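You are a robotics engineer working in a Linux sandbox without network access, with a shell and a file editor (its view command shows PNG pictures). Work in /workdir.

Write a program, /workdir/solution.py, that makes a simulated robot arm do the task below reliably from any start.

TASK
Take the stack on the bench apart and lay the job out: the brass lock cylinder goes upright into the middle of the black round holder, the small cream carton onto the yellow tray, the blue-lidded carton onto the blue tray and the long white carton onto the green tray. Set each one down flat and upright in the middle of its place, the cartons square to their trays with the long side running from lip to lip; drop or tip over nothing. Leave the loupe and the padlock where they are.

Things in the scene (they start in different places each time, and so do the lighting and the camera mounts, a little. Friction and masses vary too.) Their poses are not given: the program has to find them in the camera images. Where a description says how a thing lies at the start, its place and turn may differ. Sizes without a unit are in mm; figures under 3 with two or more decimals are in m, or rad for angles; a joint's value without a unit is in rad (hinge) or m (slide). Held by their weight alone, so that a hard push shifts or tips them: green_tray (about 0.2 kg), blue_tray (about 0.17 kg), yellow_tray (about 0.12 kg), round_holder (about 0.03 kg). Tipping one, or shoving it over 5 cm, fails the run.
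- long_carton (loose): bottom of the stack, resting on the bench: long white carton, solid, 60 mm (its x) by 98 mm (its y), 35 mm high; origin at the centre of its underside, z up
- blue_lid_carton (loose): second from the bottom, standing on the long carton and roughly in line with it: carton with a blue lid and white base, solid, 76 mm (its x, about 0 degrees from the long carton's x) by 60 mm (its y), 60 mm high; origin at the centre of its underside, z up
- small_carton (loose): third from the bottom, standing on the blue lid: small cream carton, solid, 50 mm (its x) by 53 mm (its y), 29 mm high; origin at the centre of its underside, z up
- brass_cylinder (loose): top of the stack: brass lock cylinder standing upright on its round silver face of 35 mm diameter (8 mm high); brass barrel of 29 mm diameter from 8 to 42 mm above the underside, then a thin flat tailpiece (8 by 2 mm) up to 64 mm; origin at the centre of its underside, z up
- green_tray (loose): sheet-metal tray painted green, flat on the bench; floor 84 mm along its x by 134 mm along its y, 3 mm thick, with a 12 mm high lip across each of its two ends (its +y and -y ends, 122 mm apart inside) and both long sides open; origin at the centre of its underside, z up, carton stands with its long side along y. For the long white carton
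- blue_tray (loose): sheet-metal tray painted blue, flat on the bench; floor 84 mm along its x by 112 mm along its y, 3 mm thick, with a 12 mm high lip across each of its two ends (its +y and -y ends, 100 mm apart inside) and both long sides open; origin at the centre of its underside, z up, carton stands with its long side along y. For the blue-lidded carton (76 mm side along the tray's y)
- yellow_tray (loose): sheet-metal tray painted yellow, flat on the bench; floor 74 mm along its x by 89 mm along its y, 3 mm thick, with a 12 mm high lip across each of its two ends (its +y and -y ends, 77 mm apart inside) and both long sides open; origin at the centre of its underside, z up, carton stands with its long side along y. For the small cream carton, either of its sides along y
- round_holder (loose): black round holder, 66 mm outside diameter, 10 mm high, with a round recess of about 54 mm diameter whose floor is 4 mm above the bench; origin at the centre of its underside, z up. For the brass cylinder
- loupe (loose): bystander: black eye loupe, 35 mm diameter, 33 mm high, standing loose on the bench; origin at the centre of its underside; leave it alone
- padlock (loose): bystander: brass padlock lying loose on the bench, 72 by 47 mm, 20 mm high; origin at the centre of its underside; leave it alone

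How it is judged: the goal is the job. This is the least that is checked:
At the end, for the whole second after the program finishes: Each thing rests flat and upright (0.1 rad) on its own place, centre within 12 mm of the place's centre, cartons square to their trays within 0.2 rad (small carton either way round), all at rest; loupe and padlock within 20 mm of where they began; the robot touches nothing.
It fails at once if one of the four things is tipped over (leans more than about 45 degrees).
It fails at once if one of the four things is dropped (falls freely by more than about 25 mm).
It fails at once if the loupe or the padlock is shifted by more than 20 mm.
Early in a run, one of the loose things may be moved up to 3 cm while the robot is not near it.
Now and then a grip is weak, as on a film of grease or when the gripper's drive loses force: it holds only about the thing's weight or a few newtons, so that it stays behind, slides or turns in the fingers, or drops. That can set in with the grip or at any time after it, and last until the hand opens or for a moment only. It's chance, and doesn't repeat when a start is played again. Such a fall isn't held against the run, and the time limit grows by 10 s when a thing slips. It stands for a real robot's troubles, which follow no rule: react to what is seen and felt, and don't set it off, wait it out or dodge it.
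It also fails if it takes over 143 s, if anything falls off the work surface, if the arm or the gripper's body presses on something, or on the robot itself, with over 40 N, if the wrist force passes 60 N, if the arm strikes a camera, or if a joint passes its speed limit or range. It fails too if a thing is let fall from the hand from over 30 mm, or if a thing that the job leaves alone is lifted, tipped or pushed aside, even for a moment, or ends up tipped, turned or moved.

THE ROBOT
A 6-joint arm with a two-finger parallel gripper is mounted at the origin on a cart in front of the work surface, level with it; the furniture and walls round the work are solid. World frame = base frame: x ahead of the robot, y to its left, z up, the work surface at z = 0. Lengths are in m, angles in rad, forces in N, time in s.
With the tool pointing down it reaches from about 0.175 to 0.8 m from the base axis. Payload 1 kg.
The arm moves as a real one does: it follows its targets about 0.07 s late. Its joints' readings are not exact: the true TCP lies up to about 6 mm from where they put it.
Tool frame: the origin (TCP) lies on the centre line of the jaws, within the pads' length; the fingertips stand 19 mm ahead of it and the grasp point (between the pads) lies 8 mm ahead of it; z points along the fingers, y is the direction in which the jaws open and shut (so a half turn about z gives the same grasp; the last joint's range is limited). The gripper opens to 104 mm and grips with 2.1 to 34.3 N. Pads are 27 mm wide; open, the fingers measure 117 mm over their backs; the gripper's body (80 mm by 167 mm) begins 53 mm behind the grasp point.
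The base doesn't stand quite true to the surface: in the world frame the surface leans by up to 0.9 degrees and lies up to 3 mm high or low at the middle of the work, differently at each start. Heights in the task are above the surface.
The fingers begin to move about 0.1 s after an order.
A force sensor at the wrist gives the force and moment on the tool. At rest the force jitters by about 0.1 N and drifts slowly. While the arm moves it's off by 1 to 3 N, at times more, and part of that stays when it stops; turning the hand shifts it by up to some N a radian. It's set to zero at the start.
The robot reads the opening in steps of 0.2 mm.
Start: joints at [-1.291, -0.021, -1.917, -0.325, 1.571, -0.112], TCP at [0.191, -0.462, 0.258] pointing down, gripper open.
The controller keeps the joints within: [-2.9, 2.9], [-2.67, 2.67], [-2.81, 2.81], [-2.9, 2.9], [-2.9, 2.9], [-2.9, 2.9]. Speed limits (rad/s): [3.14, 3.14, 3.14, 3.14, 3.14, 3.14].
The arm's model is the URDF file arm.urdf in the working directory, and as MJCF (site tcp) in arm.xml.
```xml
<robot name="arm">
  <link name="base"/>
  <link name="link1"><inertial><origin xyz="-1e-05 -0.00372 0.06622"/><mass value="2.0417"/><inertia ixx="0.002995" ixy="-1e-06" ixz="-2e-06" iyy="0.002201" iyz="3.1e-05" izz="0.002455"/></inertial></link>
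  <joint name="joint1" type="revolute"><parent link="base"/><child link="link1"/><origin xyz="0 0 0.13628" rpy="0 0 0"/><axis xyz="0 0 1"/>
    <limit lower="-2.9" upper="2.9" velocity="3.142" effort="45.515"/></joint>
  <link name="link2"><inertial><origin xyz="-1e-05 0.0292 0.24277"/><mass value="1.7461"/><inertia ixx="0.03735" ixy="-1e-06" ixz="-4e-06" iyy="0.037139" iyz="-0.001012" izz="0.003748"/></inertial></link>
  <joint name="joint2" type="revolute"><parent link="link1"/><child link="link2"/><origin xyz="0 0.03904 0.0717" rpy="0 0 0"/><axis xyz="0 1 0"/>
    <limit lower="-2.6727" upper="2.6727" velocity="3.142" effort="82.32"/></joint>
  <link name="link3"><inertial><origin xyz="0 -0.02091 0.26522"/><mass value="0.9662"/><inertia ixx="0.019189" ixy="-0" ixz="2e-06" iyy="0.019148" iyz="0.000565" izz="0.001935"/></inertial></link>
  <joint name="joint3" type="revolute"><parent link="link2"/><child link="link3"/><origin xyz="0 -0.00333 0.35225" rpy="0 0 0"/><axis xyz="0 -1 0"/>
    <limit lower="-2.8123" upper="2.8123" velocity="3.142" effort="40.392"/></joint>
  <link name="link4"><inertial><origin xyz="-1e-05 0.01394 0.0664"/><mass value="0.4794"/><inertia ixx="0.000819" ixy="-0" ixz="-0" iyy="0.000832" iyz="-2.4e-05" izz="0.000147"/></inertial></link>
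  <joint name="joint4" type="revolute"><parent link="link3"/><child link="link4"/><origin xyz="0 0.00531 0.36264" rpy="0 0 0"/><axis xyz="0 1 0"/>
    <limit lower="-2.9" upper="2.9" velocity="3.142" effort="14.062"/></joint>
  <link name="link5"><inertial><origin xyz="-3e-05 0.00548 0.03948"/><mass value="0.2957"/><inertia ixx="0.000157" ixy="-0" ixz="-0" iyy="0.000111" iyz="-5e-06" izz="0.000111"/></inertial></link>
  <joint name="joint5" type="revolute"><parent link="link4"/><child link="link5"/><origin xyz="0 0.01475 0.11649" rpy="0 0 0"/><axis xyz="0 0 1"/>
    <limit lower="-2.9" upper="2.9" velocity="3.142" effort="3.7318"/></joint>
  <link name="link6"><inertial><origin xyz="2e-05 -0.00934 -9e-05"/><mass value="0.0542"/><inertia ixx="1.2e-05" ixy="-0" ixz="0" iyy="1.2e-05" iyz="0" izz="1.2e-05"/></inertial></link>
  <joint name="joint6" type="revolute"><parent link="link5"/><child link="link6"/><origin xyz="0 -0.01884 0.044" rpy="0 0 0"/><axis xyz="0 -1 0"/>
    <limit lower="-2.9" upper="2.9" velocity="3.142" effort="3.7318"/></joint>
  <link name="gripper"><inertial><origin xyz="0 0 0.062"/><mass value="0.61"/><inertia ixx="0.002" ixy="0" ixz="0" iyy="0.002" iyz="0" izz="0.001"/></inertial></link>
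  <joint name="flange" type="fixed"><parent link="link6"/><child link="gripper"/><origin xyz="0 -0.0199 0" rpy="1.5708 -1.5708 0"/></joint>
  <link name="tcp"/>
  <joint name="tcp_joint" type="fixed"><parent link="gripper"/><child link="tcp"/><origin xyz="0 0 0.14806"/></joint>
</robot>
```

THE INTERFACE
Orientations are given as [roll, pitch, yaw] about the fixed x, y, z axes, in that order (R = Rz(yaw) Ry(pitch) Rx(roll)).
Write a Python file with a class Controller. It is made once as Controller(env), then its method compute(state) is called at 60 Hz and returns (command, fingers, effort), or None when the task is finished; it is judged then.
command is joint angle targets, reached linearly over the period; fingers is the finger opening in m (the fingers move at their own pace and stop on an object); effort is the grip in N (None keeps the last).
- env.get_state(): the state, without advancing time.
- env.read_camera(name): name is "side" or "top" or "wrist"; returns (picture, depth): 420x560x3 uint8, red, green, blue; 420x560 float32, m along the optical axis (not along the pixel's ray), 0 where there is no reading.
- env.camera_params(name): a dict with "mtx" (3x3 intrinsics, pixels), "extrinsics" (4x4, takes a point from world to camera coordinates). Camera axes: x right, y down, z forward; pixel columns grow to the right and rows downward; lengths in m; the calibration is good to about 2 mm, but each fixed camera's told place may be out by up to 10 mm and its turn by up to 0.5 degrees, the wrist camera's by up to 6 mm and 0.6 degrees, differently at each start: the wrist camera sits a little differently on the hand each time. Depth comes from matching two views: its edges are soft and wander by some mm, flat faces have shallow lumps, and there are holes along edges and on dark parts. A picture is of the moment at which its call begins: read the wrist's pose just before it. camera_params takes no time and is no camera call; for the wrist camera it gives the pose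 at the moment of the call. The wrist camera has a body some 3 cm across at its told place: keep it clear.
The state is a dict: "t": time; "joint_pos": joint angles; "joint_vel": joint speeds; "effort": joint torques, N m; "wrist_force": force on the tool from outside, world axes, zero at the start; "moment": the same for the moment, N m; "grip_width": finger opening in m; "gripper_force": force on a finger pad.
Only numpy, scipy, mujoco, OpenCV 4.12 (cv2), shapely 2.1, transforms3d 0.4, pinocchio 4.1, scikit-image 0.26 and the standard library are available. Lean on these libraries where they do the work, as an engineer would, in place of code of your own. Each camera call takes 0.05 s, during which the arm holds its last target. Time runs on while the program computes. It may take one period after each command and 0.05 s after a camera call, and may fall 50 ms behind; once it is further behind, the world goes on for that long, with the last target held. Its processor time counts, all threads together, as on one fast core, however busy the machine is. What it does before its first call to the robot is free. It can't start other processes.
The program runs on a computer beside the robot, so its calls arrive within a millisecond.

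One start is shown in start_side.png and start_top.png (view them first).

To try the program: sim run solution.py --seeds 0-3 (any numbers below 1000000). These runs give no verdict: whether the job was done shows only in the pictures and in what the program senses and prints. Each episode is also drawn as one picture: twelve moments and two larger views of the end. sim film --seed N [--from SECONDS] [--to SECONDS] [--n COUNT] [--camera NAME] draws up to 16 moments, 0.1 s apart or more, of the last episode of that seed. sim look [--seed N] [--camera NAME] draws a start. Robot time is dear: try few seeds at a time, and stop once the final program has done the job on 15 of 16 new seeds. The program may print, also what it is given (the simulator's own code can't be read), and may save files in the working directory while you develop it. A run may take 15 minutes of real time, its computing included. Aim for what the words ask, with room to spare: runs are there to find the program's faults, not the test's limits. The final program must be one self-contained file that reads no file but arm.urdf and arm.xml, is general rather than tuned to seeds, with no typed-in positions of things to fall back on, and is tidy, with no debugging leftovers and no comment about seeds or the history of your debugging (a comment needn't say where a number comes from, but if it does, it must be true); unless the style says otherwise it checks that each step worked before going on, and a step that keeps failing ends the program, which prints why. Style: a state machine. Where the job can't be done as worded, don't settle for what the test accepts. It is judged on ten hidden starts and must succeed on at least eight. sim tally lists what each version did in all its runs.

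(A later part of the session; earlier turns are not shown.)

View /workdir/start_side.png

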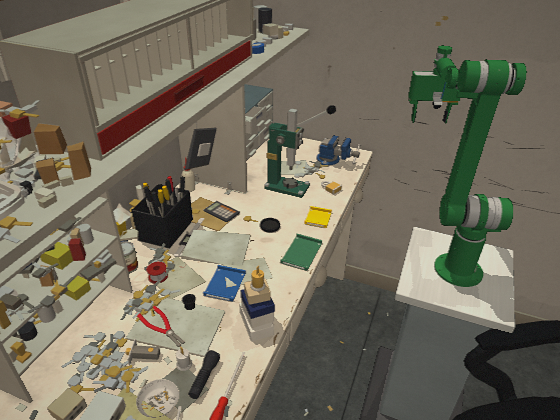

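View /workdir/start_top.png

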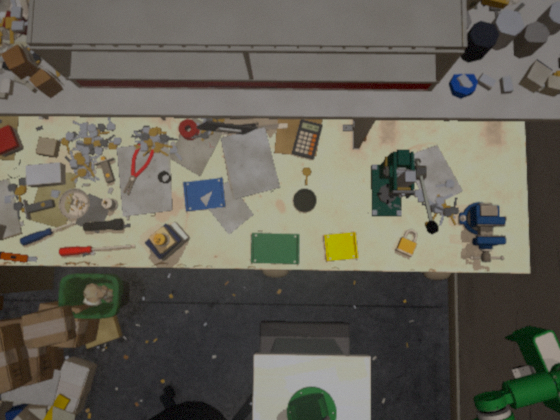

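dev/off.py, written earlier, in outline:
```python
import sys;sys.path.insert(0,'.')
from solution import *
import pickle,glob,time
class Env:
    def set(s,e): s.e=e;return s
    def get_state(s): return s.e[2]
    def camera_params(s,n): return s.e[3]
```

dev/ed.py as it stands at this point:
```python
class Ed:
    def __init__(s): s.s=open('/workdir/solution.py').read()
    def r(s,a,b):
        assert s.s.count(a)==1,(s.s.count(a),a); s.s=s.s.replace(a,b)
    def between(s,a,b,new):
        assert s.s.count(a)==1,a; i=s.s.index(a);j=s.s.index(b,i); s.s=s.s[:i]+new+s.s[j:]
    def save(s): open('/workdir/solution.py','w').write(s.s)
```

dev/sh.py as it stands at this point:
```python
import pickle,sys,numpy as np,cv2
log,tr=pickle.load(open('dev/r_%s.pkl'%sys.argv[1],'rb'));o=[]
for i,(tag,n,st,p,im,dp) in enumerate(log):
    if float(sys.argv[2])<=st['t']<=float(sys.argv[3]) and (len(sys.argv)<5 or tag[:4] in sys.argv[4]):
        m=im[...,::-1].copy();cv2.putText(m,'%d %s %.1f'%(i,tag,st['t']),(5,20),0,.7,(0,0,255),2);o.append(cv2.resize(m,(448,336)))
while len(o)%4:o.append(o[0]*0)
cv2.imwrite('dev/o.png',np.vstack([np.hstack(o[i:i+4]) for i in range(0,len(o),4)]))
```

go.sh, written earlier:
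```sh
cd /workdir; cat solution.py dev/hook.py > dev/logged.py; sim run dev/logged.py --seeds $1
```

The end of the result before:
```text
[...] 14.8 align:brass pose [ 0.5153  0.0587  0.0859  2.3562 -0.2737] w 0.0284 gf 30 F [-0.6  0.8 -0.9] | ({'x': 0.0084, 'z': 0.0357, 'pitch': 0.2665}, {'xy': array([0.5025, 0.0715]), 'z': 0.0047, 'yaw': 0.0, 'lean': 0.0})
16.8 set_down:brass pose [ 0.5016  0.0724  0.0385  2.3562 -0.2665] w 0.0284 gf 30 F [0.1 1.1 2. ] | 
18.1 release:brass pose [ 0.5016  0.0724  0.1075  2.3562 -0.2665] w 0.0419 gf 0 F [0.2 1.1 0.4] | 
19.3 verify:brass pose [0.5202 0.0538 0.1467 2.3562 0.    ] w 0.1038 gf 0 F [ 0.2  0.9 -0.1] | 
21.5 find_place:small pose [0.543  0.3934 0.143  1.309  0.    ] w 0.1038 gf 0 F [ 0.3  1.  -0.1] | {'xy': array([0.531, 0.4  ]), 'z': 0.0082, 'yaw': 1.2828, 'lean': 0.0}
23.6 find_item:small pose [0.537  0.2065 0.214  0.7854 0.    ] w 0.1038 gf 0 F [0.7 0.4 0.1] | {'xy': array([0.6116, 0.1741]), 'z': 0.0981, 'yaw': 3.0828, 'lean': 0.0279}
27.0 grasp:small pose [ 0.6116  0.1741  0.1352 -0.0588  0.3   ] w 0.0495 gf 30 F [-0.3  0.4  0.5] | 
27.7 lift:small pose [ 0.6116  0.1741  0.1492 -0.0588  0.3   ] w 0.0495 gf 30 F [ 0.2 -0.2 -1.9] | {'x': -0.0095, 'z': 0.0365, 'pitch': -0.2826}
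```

```bash
cd /workdir; cat > dev/l4.py <<'E'
import sys;sys.path[:0]=['.','dev']
from off import *
log,tr=pickle.load(open('dev/r_219938885.pkl','rb'));env=Env();c=Controller(env)
env.set(log[0]);view,local=c.wrist_view();fingers = ndimage.binary_closing(view.measured & (local[..., 2] < 0.04))
c.camera_error=finger_offset(local[ndimage.binary_erosion(fingers, iterations=2) & view.measured])
top,side=[level(take_view(env.set(e),'')) for e in log[1:3]]
st=spot_stack(HeightMap(top, top.points[..., 2] < 0.4, Scene.CENTRE, Scene.HALF_SIZE, 0.003));sc=Scene(top,side,st.xy);print(st)
for e in log[3:]:
    if e[0][:4] in('find','veri'):
        env.set(e);v=c.wrist_view()[0];sc.update(v)
        if 'item' in e[0]:it=JOB['small' in e[0]];at=measure_item(v,it,st.xy,.11);sc.remove(it,at)
i,j=((at.xy-sc.grid.corner)/.004).astype(int);np.set_printoptions(linewidth=220,threshold=9999)
print((sc.heights[i-12:i+36,j-14:j+22]*1000).astype(int)[::-1])
p=np.array([0.6116,0.1741,0.1492,-0.0588,0.3]);print(sc.furniture_clearance(np.array([raised(p,h) for h in np.arange(0,.1,.01)])))
for b in HAND_BOXES+[(0,0,.029,.034,-.038,0)]:print(sc.safe_heights(p[None],[b],.025,HEADROOM))
E
python3 dev/l4.py
```

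```text
Sighting(xy=array([0.6086, 0.1693]), z=0.124, yaw=0.0, lean=0.0)
[[  6   6   5   8  10  12  12  12  14  13  13  14  14  14  14  14  15  15  15  15  16  17  16  17  17  18  17  19  18  18  18  19  19  19  19  18]
 [  6   6   5   9  11  12  13  12  13  13  13  13  14  15  14  15  16  15  15  15  15  16  16  17  16  17  18  18  18  19  18  19  19  20  20  20]
 [  4   2   5   7  12  13  13  13  13  13  13  13  13  14  14  14  15  15  15  15  15  15  16  17  17  17  17  19  18  18  18  18  19  19  19  19]
 [  4   5   7  11  12  12  12  13  13  13  13  13  13  13  14  14  10  14  14  16  16  16  16  16  16  17  17  17  17  18  18  18  18  20  20  20]
 [  6   6   8  12  13  12  12  13  12  13  13  13  14  14  14  13  14  14  15  15  16  16  16  16  16  17  17  16  18  18  18  19  19  18  20  20]
 [  5   6   9  12  12  12  12  12  13  13  12  13  14  13  13  13  14  14  16  15  15  15  16  16  16  16  16  16  17  18  18  19  19  19  19  19]
 [  5   6  11  12  12  13  12  13  12  13  13  13  14  14  13  14  14  14  14  16  15  16  16  16  15  16  16  17  17  18  18  18  18  19  19  19]
 [  5   7  12  13  11  13  14  12  13  13  13  13  13  14  13  14  14  14  15  15  15  15  16  16  16  16  18  17  17  17  18  19  18  18  18  19]
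 [  6   9  12  12  12  12  12  12  13  12  13  13  12  14  14  13  14  14  14  15  15  15  16  15  16  16  17  16  17  17  19  18  19  19  19  19]
 [  6   9  12  12  12  12  12  13  12  12  12  13  12  12  13  13  13  15  14  15  15  14  14  15  16  16  16  16  16  17  18  18  19  18  19  19]
 [  6  10  12  13  12  12  13  13  12  12  12  12  13  12  14  13  14  14  14  14  15  15  14  15  15  16  16  16  17  17  18  19  17  18  18  18]
 [  8  11  12  12  12  12  12  12  12  12  13  13  12  12  13  13  14  14  14  14  15  16  15  15  15  15  16  16  17  16  17  18  18  18  19   7]
 [ 10  12  12  12  12  13  13  12  12  12  12  12  13  12  13  12  14  13  14  14  14  15  15  15  15  16  15  16  17  16  17  17  14  14  15  15]
 [ 11  12  12  12  13  12  12  12  13  13  12  12  12  12  12  13  13  13  14  14  14  15  15  15  15  15  16  16  16  16  17  15  16  16  16  16]
 [ 11  12  12  12  12  11  12  12  11  12  12  12  12  12  12  12  12  13  13  13  14  15  14  15  15  16  15  17  17  16  16  15  15  16  16  16]
 [ 11  12  12  12  12  11  12  11  12  12  12  12  12  12  12  13  13  13  14  14  14  15  14  15  15  15  15  15  16  16  16  17  16  15  16  14]
 [ 11  11  12  12  12  11  11  12  11  11  12  13  12  12  12  12  13  13  13  14  14  14  14  14  15  15  16  15  15  16  16  16  15  16  16  14]
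 [ 11  12  12  11  11  12  12  12  11  12  12  12  12  12  12  12  13  13  13  14  14  15  14  14  15  14  15  16  15  15  16  16  14  16  15  12]
 [ 11  11  11  12  12  12  12  12  11  12  12  11  11  12  12  11  12  13  12  13  13  13  14  13  14  15  15  16  16  16  16  17  14  15  15   6]
 [ 11  11  11  11  12  11  12  11  11  11  12  12  11  12  12  11  13  13  13  13  13  13  13  14  14  15  15  15  15  17  16  15  16  15  13   6]
 [ 11  11  11  11  12  11  11  12  12  12  12  12  13  12  12  12  12  12  12  13  12  14  13  13  14  14  15  15  15  16  16  16  15  14   5   5]
 [ 12  11  11  11  11  11  11  11  12  12  12  12  12  13  12  12  13  13  16  15  12  13  14  13  14  14  15  15  15  16  15  16  16  14   8   6]
 [ 11  11  11  11  13  11  12  11  11  12  11  11  11  12  11  11  11  11  11  14  13  13  14  14  13  15  15  15  16  15  16  16  16  13   7   4]
 [ 11  10  10  10  11  11   0  13  13  19  19  13  13  37  35  35  30  30  11   0  13  13  14  13  14  14  14  15  15  16  15  16  15  13   7   6]
 [ 10  11  10  10  10   9   3   3  13  19  19   0  37  37  35  35  35  30   0   0   0  13  13  14  14  14  14  15  14  15  15  16  14  11   6   6]
 [ 10  10  10  10  10  10  10   3   0   0   0   0  37  37  35  35  35   0   0   0   0   0  21  14  14  15  13  14  15  15  16  15  13  10   6   6]
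 [ 10  10  11  10  10  19  10   0   0   0   0   0   0   0   0   0   0   0   0   0   0   0  98  98   0  13  14  14  14  15  15  14  12   8   6   7]
 [ 10  10  10   6   6  19   0   0   0   0   0   0   0   0   0   0   0   0   0  98  98  98  98 100  39  39  40  15  14  14  14  14  11   6   6   6]
 [ 10  10   9  14  14   0   0   0  98  98  98   0   0   0  98  98  98  98  98  98  98  98  98 100  40  40  40  36  14  15  15  12   9   6   6   5]
 [ 10  10  10   8   8  79  79  98  98  98  98  98  98  98  98  98  98  98  98  98  98  98  98 100  97  40  40  39  14  14  14  12   8   5   6   6]
 [ 10  10  10  17  33  92  79  98  98  98  98  98  98  98  98  98  98  98  98  98  98  98  98 100  98  40  40  40  14  15  13  11   7   6   6   6]
 [ 10  10  37  38  90  91  88  98  98  98  98  98  98  98  98  98  98  98  98  98  98  98  98 100  99  39  40  39  14  14  14   9   8   6   5   6]
 [ 10  10  37  38  89  94  94  98  98  98  98  98  98  98  98  98  98  98  98  98  98  98  98 100 100  39  40  39  14  13  11   8   8   8   7   6]
 [  9  10  36  38  38  96  96  98  98  98  98  98  98  98  98  98  98  98  98  98  98  98  98 101  99  41  40  41  36  13  11   8   7   8   8   8]
 [ 10  10  13  38  38  97  97  98  98  98  98  98  98  98  98  98  98  98  98  98  98  98  98 100 100  96  39  39  39  13   9   8   8   8   7   8]
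 [ 10  10  10  38  38  97  98  98  98  98  98  98  98  98  98  98  98  98  98  98  98  98  98  99 100  98  39  40  39  11   9   7   7   8   7   8]
 [ 10  10  11  38  38  91  98  97  98  98  98  98  98  98  98  98  98  98  98  98  98  98  98 100 100  99  40  40  38  10   8   7   7   7   8   7]
 [  9  10  11  37  38  38  98  98  98  98  98  98  98  98  98  98  98  98  98  98  98  98  98 100  99  99  40  39  39  10   7   7   7   7   8   9]
 [  4   4   4  38  38  38  97  98  98  98  98  98  98  98  98  98  98  98  98  98  98  98  98 100  99 100  97  40  40   8   6   7   8   7   9   8]
 [  3   4   4  36  38  38  97  98  98  98  98  98  98  98  98  98  98  98  98  98  98  98  98 100 101 100  99  39  40   8   7   7   7   7   7   8]
 [  3   3   3   3  38  38  96  98  98  98  98  98  98  98  98  98  98  98  98  98  98  98  98  98 100  99  99  39  39  38   6   7   7   7   7   7]
 [  3   3   4   3  37  38  54  98  98  98  98  98  98  98  98  98  98  98  98  98  98  98  98  98  99  39  38  39   9   7   7   6   7   6   8   7]
 [  3   3   3   4  37  38  37  97  98  98  98  98  98  98  98  98  98  98  57  49  38  38  13  13  15  15  15  10   8   6   6   6   7   7   7   8]
 [  3   2   3   3  37  37  38  97  98  98  98  98  98  98  98  98  98   3   7   7   8   8   9   7  10  11  11  10   6   6   6   6   7   7   7   7]
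 [  3   2   3   3  35  38  38  97  97  98  98  98  97   5   4   3   9   4   4   5   4   5   5   5   6   6   8   8   6   5   7   7   6   6   7   7]
 [  2   2   3   4  27  36  36   3   4   4   4   3   3   4   4   4   4   4   4   3   4   6   5   6   5   5   6   6   5   6   7   6   7   6   7   7]
 [  3   3   3   3   3   3   2   3   3   3   3   3   3   3   4   4   4   4   4   4   4   5   4   5   4   5   5   5   5   6   6   6   6   6   6   7]
 [  2   3   3   3   2   3   3   3   3   3   3   3   3   3   4   4   5   4   3   5   4   4   5   4   4   5   5   5   5   6   6   6   6   5   7   6]]
[ 0.0027 -0.0002 -0.0006 -0.0019 -0.0031 -0.0043 -0.0037 -0.0031 -0.0025 -0.0012]
[0.088]
[-0.0013]
[-0.0153]
[0.164]
```

```bash
cd /workdir/dev; python3 - <<'E'
from ed import Ed
e=Ed()
e.r("LEAN = 0.3                  # pitch of the hand where an upright hand does not fit","PITCHES = (0.0, 0.3, -0.3, 0.5, -0.5)   # the hand leans where it does not fit upright")
e.r("product((0.0, LEAN, -LEAN), ","product(PITCHES, ")
e.r("-0.45, 0.45","-0.6, 0.6")
e.r("raised(pose, HEADROOM)[None]","raised(pose, HEADROOM + 0.03 * abs(pitch) + 0.004)[None]")
e.r("""                furniture = max(self.furniture_cost(raised(pose, HEADROOM + 0.03 * abs(pitch) + 0.004)[None]),
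                                self.way_out(item, pose, item.width + play)[0])
""","""                lifted = raised(pose, HEADROOM + 0.004 + item.length / 2 * abs(pitch))
                furniture = max(self.furniture_cost(lifted[None]), self.way_out(item, pose, item.width + play)[0])
""")
e.save()
E
cd ..; python3 dev/mock.py 160 | grep -v phantom | cut -c1-130; sh dev/go.sh 1006; f=$(ls -t dev/r_*.txt | head -1); grep small $f | cut -c1-220; python3 dev/sh.py ${f:6:9} 22 62 lift,align,set_,veri
```

View /workdir/dev/o.png

```text
13 66 1.59 36 9 [ 0.52 -0.05  0.17 -1.51  0.  ] [] 
19 65 1.8 1 12 [ 0.63 -0.07  0.07  1.69  0.  ] [] 
42 63 1.85 32 7 [0.62 0.04 0.22 1.62 0.  ] [] 
49 13 1.09 2 13 [ 0.6  -0.07  0.11  0.75 -0.3 ] ['[  13.4 s] stopping: there is no free way for the hand', '[  13.4 s] job NOT don
72 61 1.41 14 7 [ 0.61  0.14  0.1  -1.31  0.  ] [] 
128 66 2.07 26 4 [ 0.63  0.12  0.1  -2.43  0.  ] [] 
141 65 1.63 26 9 [ 0.62  0.11  0.16 -2.5   0.  ] [] 
[[13.     1.09   1.     4.   ]
 [59.     1.33  17.    12.   ]
 [63.     1.575 27.    15.   ]
 [75.     2.27  50.    17.   ]]
seed 1006: ran (78.18 s, 5.86 s of it while the program computed)
  peaks (forces smoothed over 0.04 s; joint_speed as a share of its limit): {'wrist_N': 4.19, 'joint_speed': 0.5}
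  printed:
    [  21.0 s] brass cylinder on the round holder: 0.5 mm off centre, 0.00 rad off square, leaning 0.01 rad
    [  37.4 s] small carton on the yellow tray: 2.5 mm off centre, 0.02 rad off square, leaning 0.03 rad
    [  53.4 s] blue-lidded carton on the blue tray: 0.8 mm off centre, 0.00 rad off square, leaning 0.02 rad
    [  57.1 s] long carton: there is no room for the hand; trying again
    [  69.5 s] long carton on the green tray: 1.4 mm off centre, 0.00 rad off square, leaning 0.02 rad
    [  71.7 s] blue-lidded carton on the blue tray: 1.0 mm off centre, 0.01 rad off square, leaning 0.02 rad
    [  74.4 s] small carton on the yellow tray: 2.1 mm off centre, 0.01 rad off square, leaning 0.03 rad
    [  76.6 s] brass cylinder on the round holder: 2.9 mm off centre, 0.00 rad off square, leaning 0.04 rad
    [  76.6 s] job done
    /workdir/dev/r_220310372
seed 1006 drawn, picture: /workdir/pics/film_31_1006.png
1 run
23.3 find_place:small pose [ 0.556   0.4416  0.143  -1.8326  0.    ] w 0.1038 gf 0 F [-0.   0.6  0.5] | {'xy': array([0.531, 0.399]), 'z': 0.0084, 'yaw': 1.2697, 'lean': 0.0}
25.7 find_item:small pose [ 0.5299  0.1552  0.214  -1.0472  0.    ] w 0.1038 gf 0 F [-0.2  0.9 -0.3] | {'xy': array([0.6126, 0.1711]), 'z': 0.0983, 'yaw': 3.0585, 'lean': 0.0201}
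29.1 grasp:small pose [ 0.6126  0.1711  0.131  -0.0831  0.5   ] w 0.0495 gf 30 F [ 0.5  0.2 -0.2] | 
29.8 lift:small pose [ 0.6126  0.1711  0.145  -0.0831  0.5   ] w 0.0495 gf 30 F [ 0.4  0.2 -2. ] | {'x': -0.0168, 'z': 0.0289, 'pitch': -0.4819}
32.6 carry:small pose [0.5255 0.3813 0.0872 1.2697 0.4819] w 0.0495 gf 30 F [ 0.5  1.  -1.6] | 
32.7 align:small pose [0.5255 0.3813 0.0872 1.2697 0.4819] w 0.0495 gf 30 F [ 0.2  0.5 -2. ] | ({'x': -0.0168, 'z': 0.0289, 'pitch': -0.4815}, {'xy': array([0.5315, 0.4015]), 'z': 0.0095, 'yaw': 1.2697, 'lean': 0.0})
34.9 set_down:small pose [0.5319 0.4029 0.0408 1.2697 0.4815] w 0.0495 gf 30 F [-0.8 -0.1  1. ] | 
36.0 release:small pose [0.5319 0.4029 0.0808 1.2697 0.4815] w 0.0645 gf 0 F [0.8 0.6 0. ] | 
37.4 verify:small pose [0.5241 0.3776 0.1385 1.2697 0.    ] w 0.1038 gf 0 F [0.5 0.6 0. ] | 
74.4 verify:small pose [0.5249 0.376  0.1375 1.2828 0.    ] w 0.1038 gf 0 F [0.8 0.6 0.2] |
```

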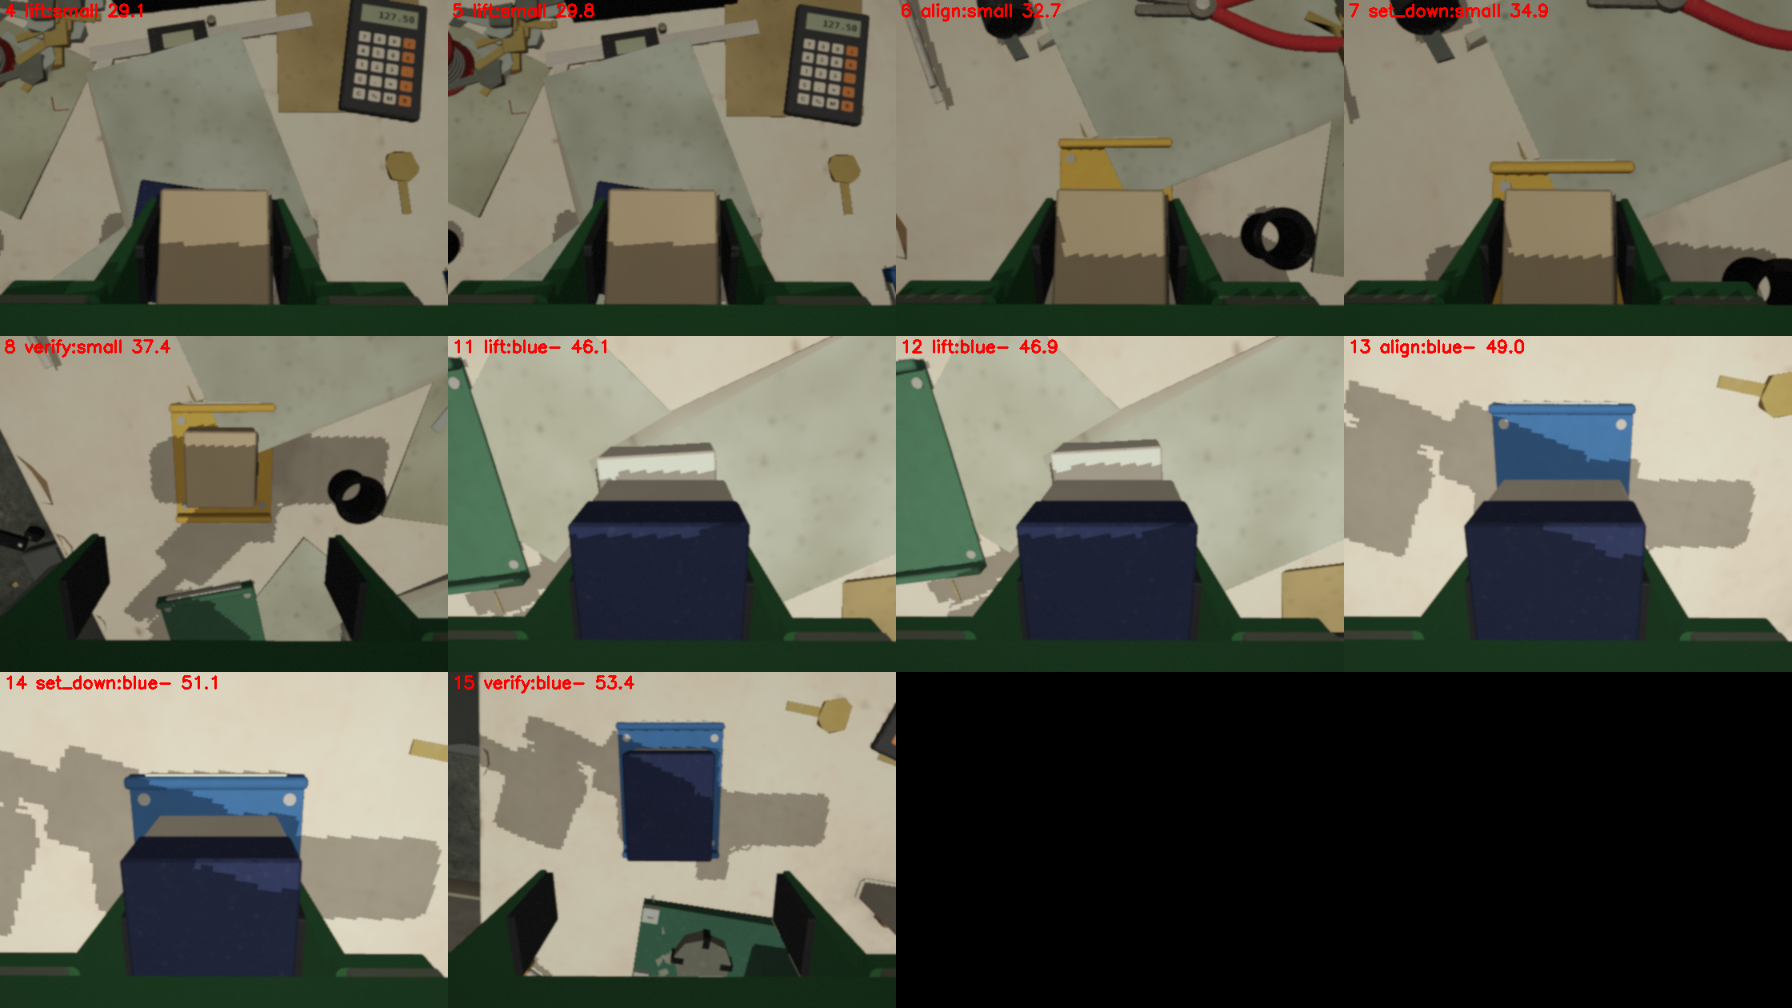

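```bash
cd /workdir; cat > dev/l5.py <<'E'
import sys;sys.path[:0]=['.','dev']
from off import *
log,tr=pickle.load(open('dev/r_220310372.pkl','rb'));env=Env();c=Controller(env)
env.set(log[0]);view,local=c.wrist_view();fingers = ndimage.binary_closing(view.measured & (local[..., 2] < 0.04))
c.camera_error=finger_offset(local[ndimage.binary_erosion(fingers, iterations=2) & view.measured]);print(c.camera_error)
top,side=[level(take_view(env.set(e),'')) for e in log[1:3]]
st=spot_stack(HeightMap(top, top.points[..., 2] < 0.4, Scene.CENTRE, Scene.HALF_SIZE, 0.003));sc=Scene(top,side,st.xy)
for e in log[3:]:
    if e[0][:4] in('find','veri'):
        env.set(e);v,l=c.wrist_view();sc.update(v);q=l[v.smooth&(l[...,2]<0)];b=l[l[...,2]<-.04];print(e[0],len(q),b.min(0),b.max(0))
        if 'item' in e[0]:
            it=[j for j in JOB if j.name[:5] in e[0]][0];at=measure_item(v,it,st.xy,.11);sc.remove(it,at)
            if it is JOB[3]:break
print(at,[len(sc.stances(it,at,h,0,p)) for h in(.026,.035) for p in (.024,.012)])
i,j=((at.xy-sc.grid.corner)/.004).astype(int);np.set_printoptions(linewidth=220,threshold=9999)
print((sc.heights[i-13:i+16,j-14:j+16]*1000).astype(int)[::-1])
E
python3 dev/l5.py; grep long dev/r_220310372.txt | cut -c1-200
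```

```text
[ 0.0028 -0.0017  0.0002]
find_item:small 0 [ 0.0044 -0.0614 -0.0734] [ 0.0255  0.0694 -0.04  ]
verify:small 0 [ 0.0045 -0.0613 -0.0735] [ 0.0251  0.0682 -0.04  ]
find_place:blue- 0 [ 0.0044 -0.0606 -0.0736] [ 0.0252  0.0685 -0.04  ]
find_item:blue- 0 [ 0.0046 -0.0601 -0.0737] [ 0.0252  0.0681 -0.04  ]
verify:blue- 0 [ 0.0044 -0.0616 -0.0737] [ 0.0251  0.0674 -0.04  ]
find_place:long  0 [ 0.0051 -0.0605 -0.0735] [ 0.0251  0.0695 -0.04  ]
find_item:long  0 [ 0.0047 -0.0607 -0.0738] [ 0.0253  0.0677 -0.04  ]
Sighting(xy=array([0.6087, 0.1803]), z=np.float64(0.0032171799026869882), yaw=np.float64(1.3909429383697034), lean=np.float64(0.022297311204908098)) [0, 0, 0, 0]
[[10 11 11 11 10 11 11 11 11 11 11 12 11 11 12 11 12 13 13 13 13 13 14 14 14 15 15 15 16 16]
 [10 11 11 11 11 11 11 11 11 11 12 11 12 11 11 12 12 12 12 12 13 13 14 13 15 14 15 14 15 15]
 [10 10 11 11 11 11 11 11 12 11 11 12 12 11 11 11 11 12 12 12 13 14 13 13 14 14 15 15 15 15]
 [10 11 11 10 11 11 11 11 11 11 11 12 11 11 11 12 12 12 12 11 13 13 13 14 15  3  3 14 15 16]
 [10 10 10 10 10 11 11 11 11 12 11 11 11 11 35  0  0  0  0  0  3  3  3  3  3  3  3 14 14 14]
 [11 10 11 10 11 10 10 10 11  0  0  0  0  0  0  0  0  0  3  3  3  3  0  3  3  3  3 15 14 14]
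 [ 9 10 10 11 12  0  0  0  0  0  0  0  0  0  0  3  3  3  3  3  3  3  3  3  3  3  3 14 14 13]
 [11 12 11  3  0  0  3  3  3  0  3  3  3  3  3  3  3  3  3  3  3  3  3  3  3  3  3 14 14 13]
 [ 3  3  3  3  3  3  3  3  3  3  3  3  3  3  3  3  3  3  3  3  3  3  3  3  3  3  3  3 14 10]
 [ 3  3  3  3  3  3  3  3  3  3  3  3  3  3  3  3  3  3  3  3  3  3  3  3  3  3  3  3 13 10]
 [ 3  3  3  3  3  3  3  3  3  3  3  3  3  3  3  3  3  3  3  3  3  3  3  3  3  3  3  3 12  9]
 [ 3  3  3  3  3  3  3  3  3  3  3  3  3  3  3  3  3  3  3  3  3  3  3  3  3  3  3  3 11  9]
 [ 3  3  3  3  3  3  3  3  3  3  3  3  3  3  3  3  3  3  3  3  3  3  3  3  3  3  3  3 10  8]
 [ 3  3  3  3  3  3  3  3  3  3  3  3  3  3  3  3  3  3  3  3  3  3  3  3  3  3  3  3  9  7]
 [ 3  3  3  3  3  3  3  3  3  3  3  3  3  3  3  3  3  3  3  3  3  3  3  3  3  3  3  3  3  7]
 [ 3  3  3  3  3  3  3  3  3  3  3  3  3  3  3  3  3  3  3  3  3  3  3  3  3  3  3  3  3  7]
 [ 3  3  3  3  3  3  3  3  3  3  3  3  3  3  3  3  3  3  3  3  3  3  3  3  3  3  3  3  3  7]
 [ 3  3  3  3  3  3  3  3  3  3  3  3  3  3  3  3  3  3  3  3  3  3  3  3  3  3  3  3  3  7]
 [ 3  3  3  3  3  3  3  3  3  3  3  3  3  3  3  3  3  3  3  3  3  3  3  3  3  3  3  3  3  6]
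 [ 3  3  3  3  3  3  3  3  3  3  3  3  3  3  3  3  3  3  3  3  3  3  3  3  3  3  3  3  3  3]
 [ 3  3  3  3  3  3  3  3  3  3  3  3  3  3  3  3  3  3  3  3  3  3  3  3  3  3  3  3  3  3]
 [ 4  3  3  3  3  3  3  3  3  3  3  3  3  3  3  3  3  3  3  3  3  3  3  3  3  3  3  3  3  3]
 [ 4  3  3  3  3  3  3  3  3  3  3  3  3  3  3  3  3  3  3  3  3  3  3  3  3  3  3  3  3  6]
 [ 3  2  3  3  3  3  3  3  3  3  3  3  3  3  3  3  3  3  3  3  3  3  3  5  8  7  7  6  6  6]
 [ 3  3  3  3  3  3  3  3  3  3  3  3  3  3  3  3  3  3  4  5  5  5  5  5  6  5  6  5  6  6]
 [ 3  2  3  3  3  3  3  3  3  3  3  3  4  4  4  4  4  4  5  5  6  5  5  5  6  5  6  6  6  6]
 [ 2  3  3  2  3  3  3  3  3  4  3  3  3  3  4  4  4  4  5  4  5  6  5  5  5  6  6  6  6  6]
 [ 3  3  2  3  3  3  3  3  3  3  3  3  3  3  3  3  4  4  5  5  5  5  4  5  5  5  6  6  6  6]
 [ 2  3  2  3  3  3  3  3  3  4  3  3  3  4  4  4  4  4  5  5  5  5  4  5  5  5  5  6  6  6]]
55.6 find_place:long  pose [0.4775 0.2035 0.143  1.5708 0.    ] w 0.1038 gf 0 F [0.4 1.1 0.4] | {'xy': array([0.48 , 0.234]), 'z': 0.0055, 'yaw': 1.4704, 'lean': 0.0}
57.1 find_item:long  pose [0.5411 0.1442 0.125  1.7279 0.    ] w 0.1038 gf 0 F [ 0.4  0.7 -0. ] | {'xy': array([0.6088, 0.1806]), 'z': 0.0032, 'yaw': 1.4026, 'lean': 0.022}
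57.1 grasp:long  pose [0.5411 0.1442 0.125  1.7279 0.    ] w 0.1038 gf 0 F [ 0.4  0.7 -0. ] | 
59.6 find_item:long  pose [ 0.5716  0.1108  0.1282 -0.1682  0.    ] w 0.1038 gf 0 F [0.2 0.2 0. ] | {'xy': array([0.6107, 0.1794]), 'z': 0.0033, 'yaw': 1.3949, 'lean': 0.0252}
62.9 grasp:long  pose [0.6107 0.1794 0.0383 1.3949 0.    ] w 0.0597 gf 30 F [ 0.6  0.5 -0.4] | 
63.6 lift:long  pose [0.6107 0.1794 0.0523 1.3949 0.    ] w 0.0597 gf 30 F [ 0.4  0.6 -1.7] | {'x': 0.001, 'z': 0.0354, 'pitch': 0.0172}
65.0 carry:long  pose [0.4794 0.2281 0.0868 1.4704 0.    ] w 0.0597 gf 30 F [ 0.2  1.  -2. ] | 
65.2 align:long  pose [0.4794 0.2281 0.0868 1.4704 0.    ] w 0.0597 gf 30 F [ 0.4  0.9 -2.1] | ({'x': 0.001, 'z': 0.0354, 'pitch': 0.0171}, {'xy': array([0.4785, 0.2345]), 'z': 0.0067, 'yaw': 1.4704, 
67.2 set_down:long  pose [0.4784 0.2335 0.0388 1.4704 0.    ] w 0.0597 gf 30 F [-2.2 -0.2  2.7] | 
68.4 release:long  pose [0.4784 0.2335 0.0848 1.4704 0.    ] w 0.0730 gf 0 F [1.  0.9 0.6] | 
69.5 verify:long  pose [0.476  0.2096 0.1417 1.4704 0.    ] w 0.1038 gf 0 F [ 0.4  1.  -0.1] |
```

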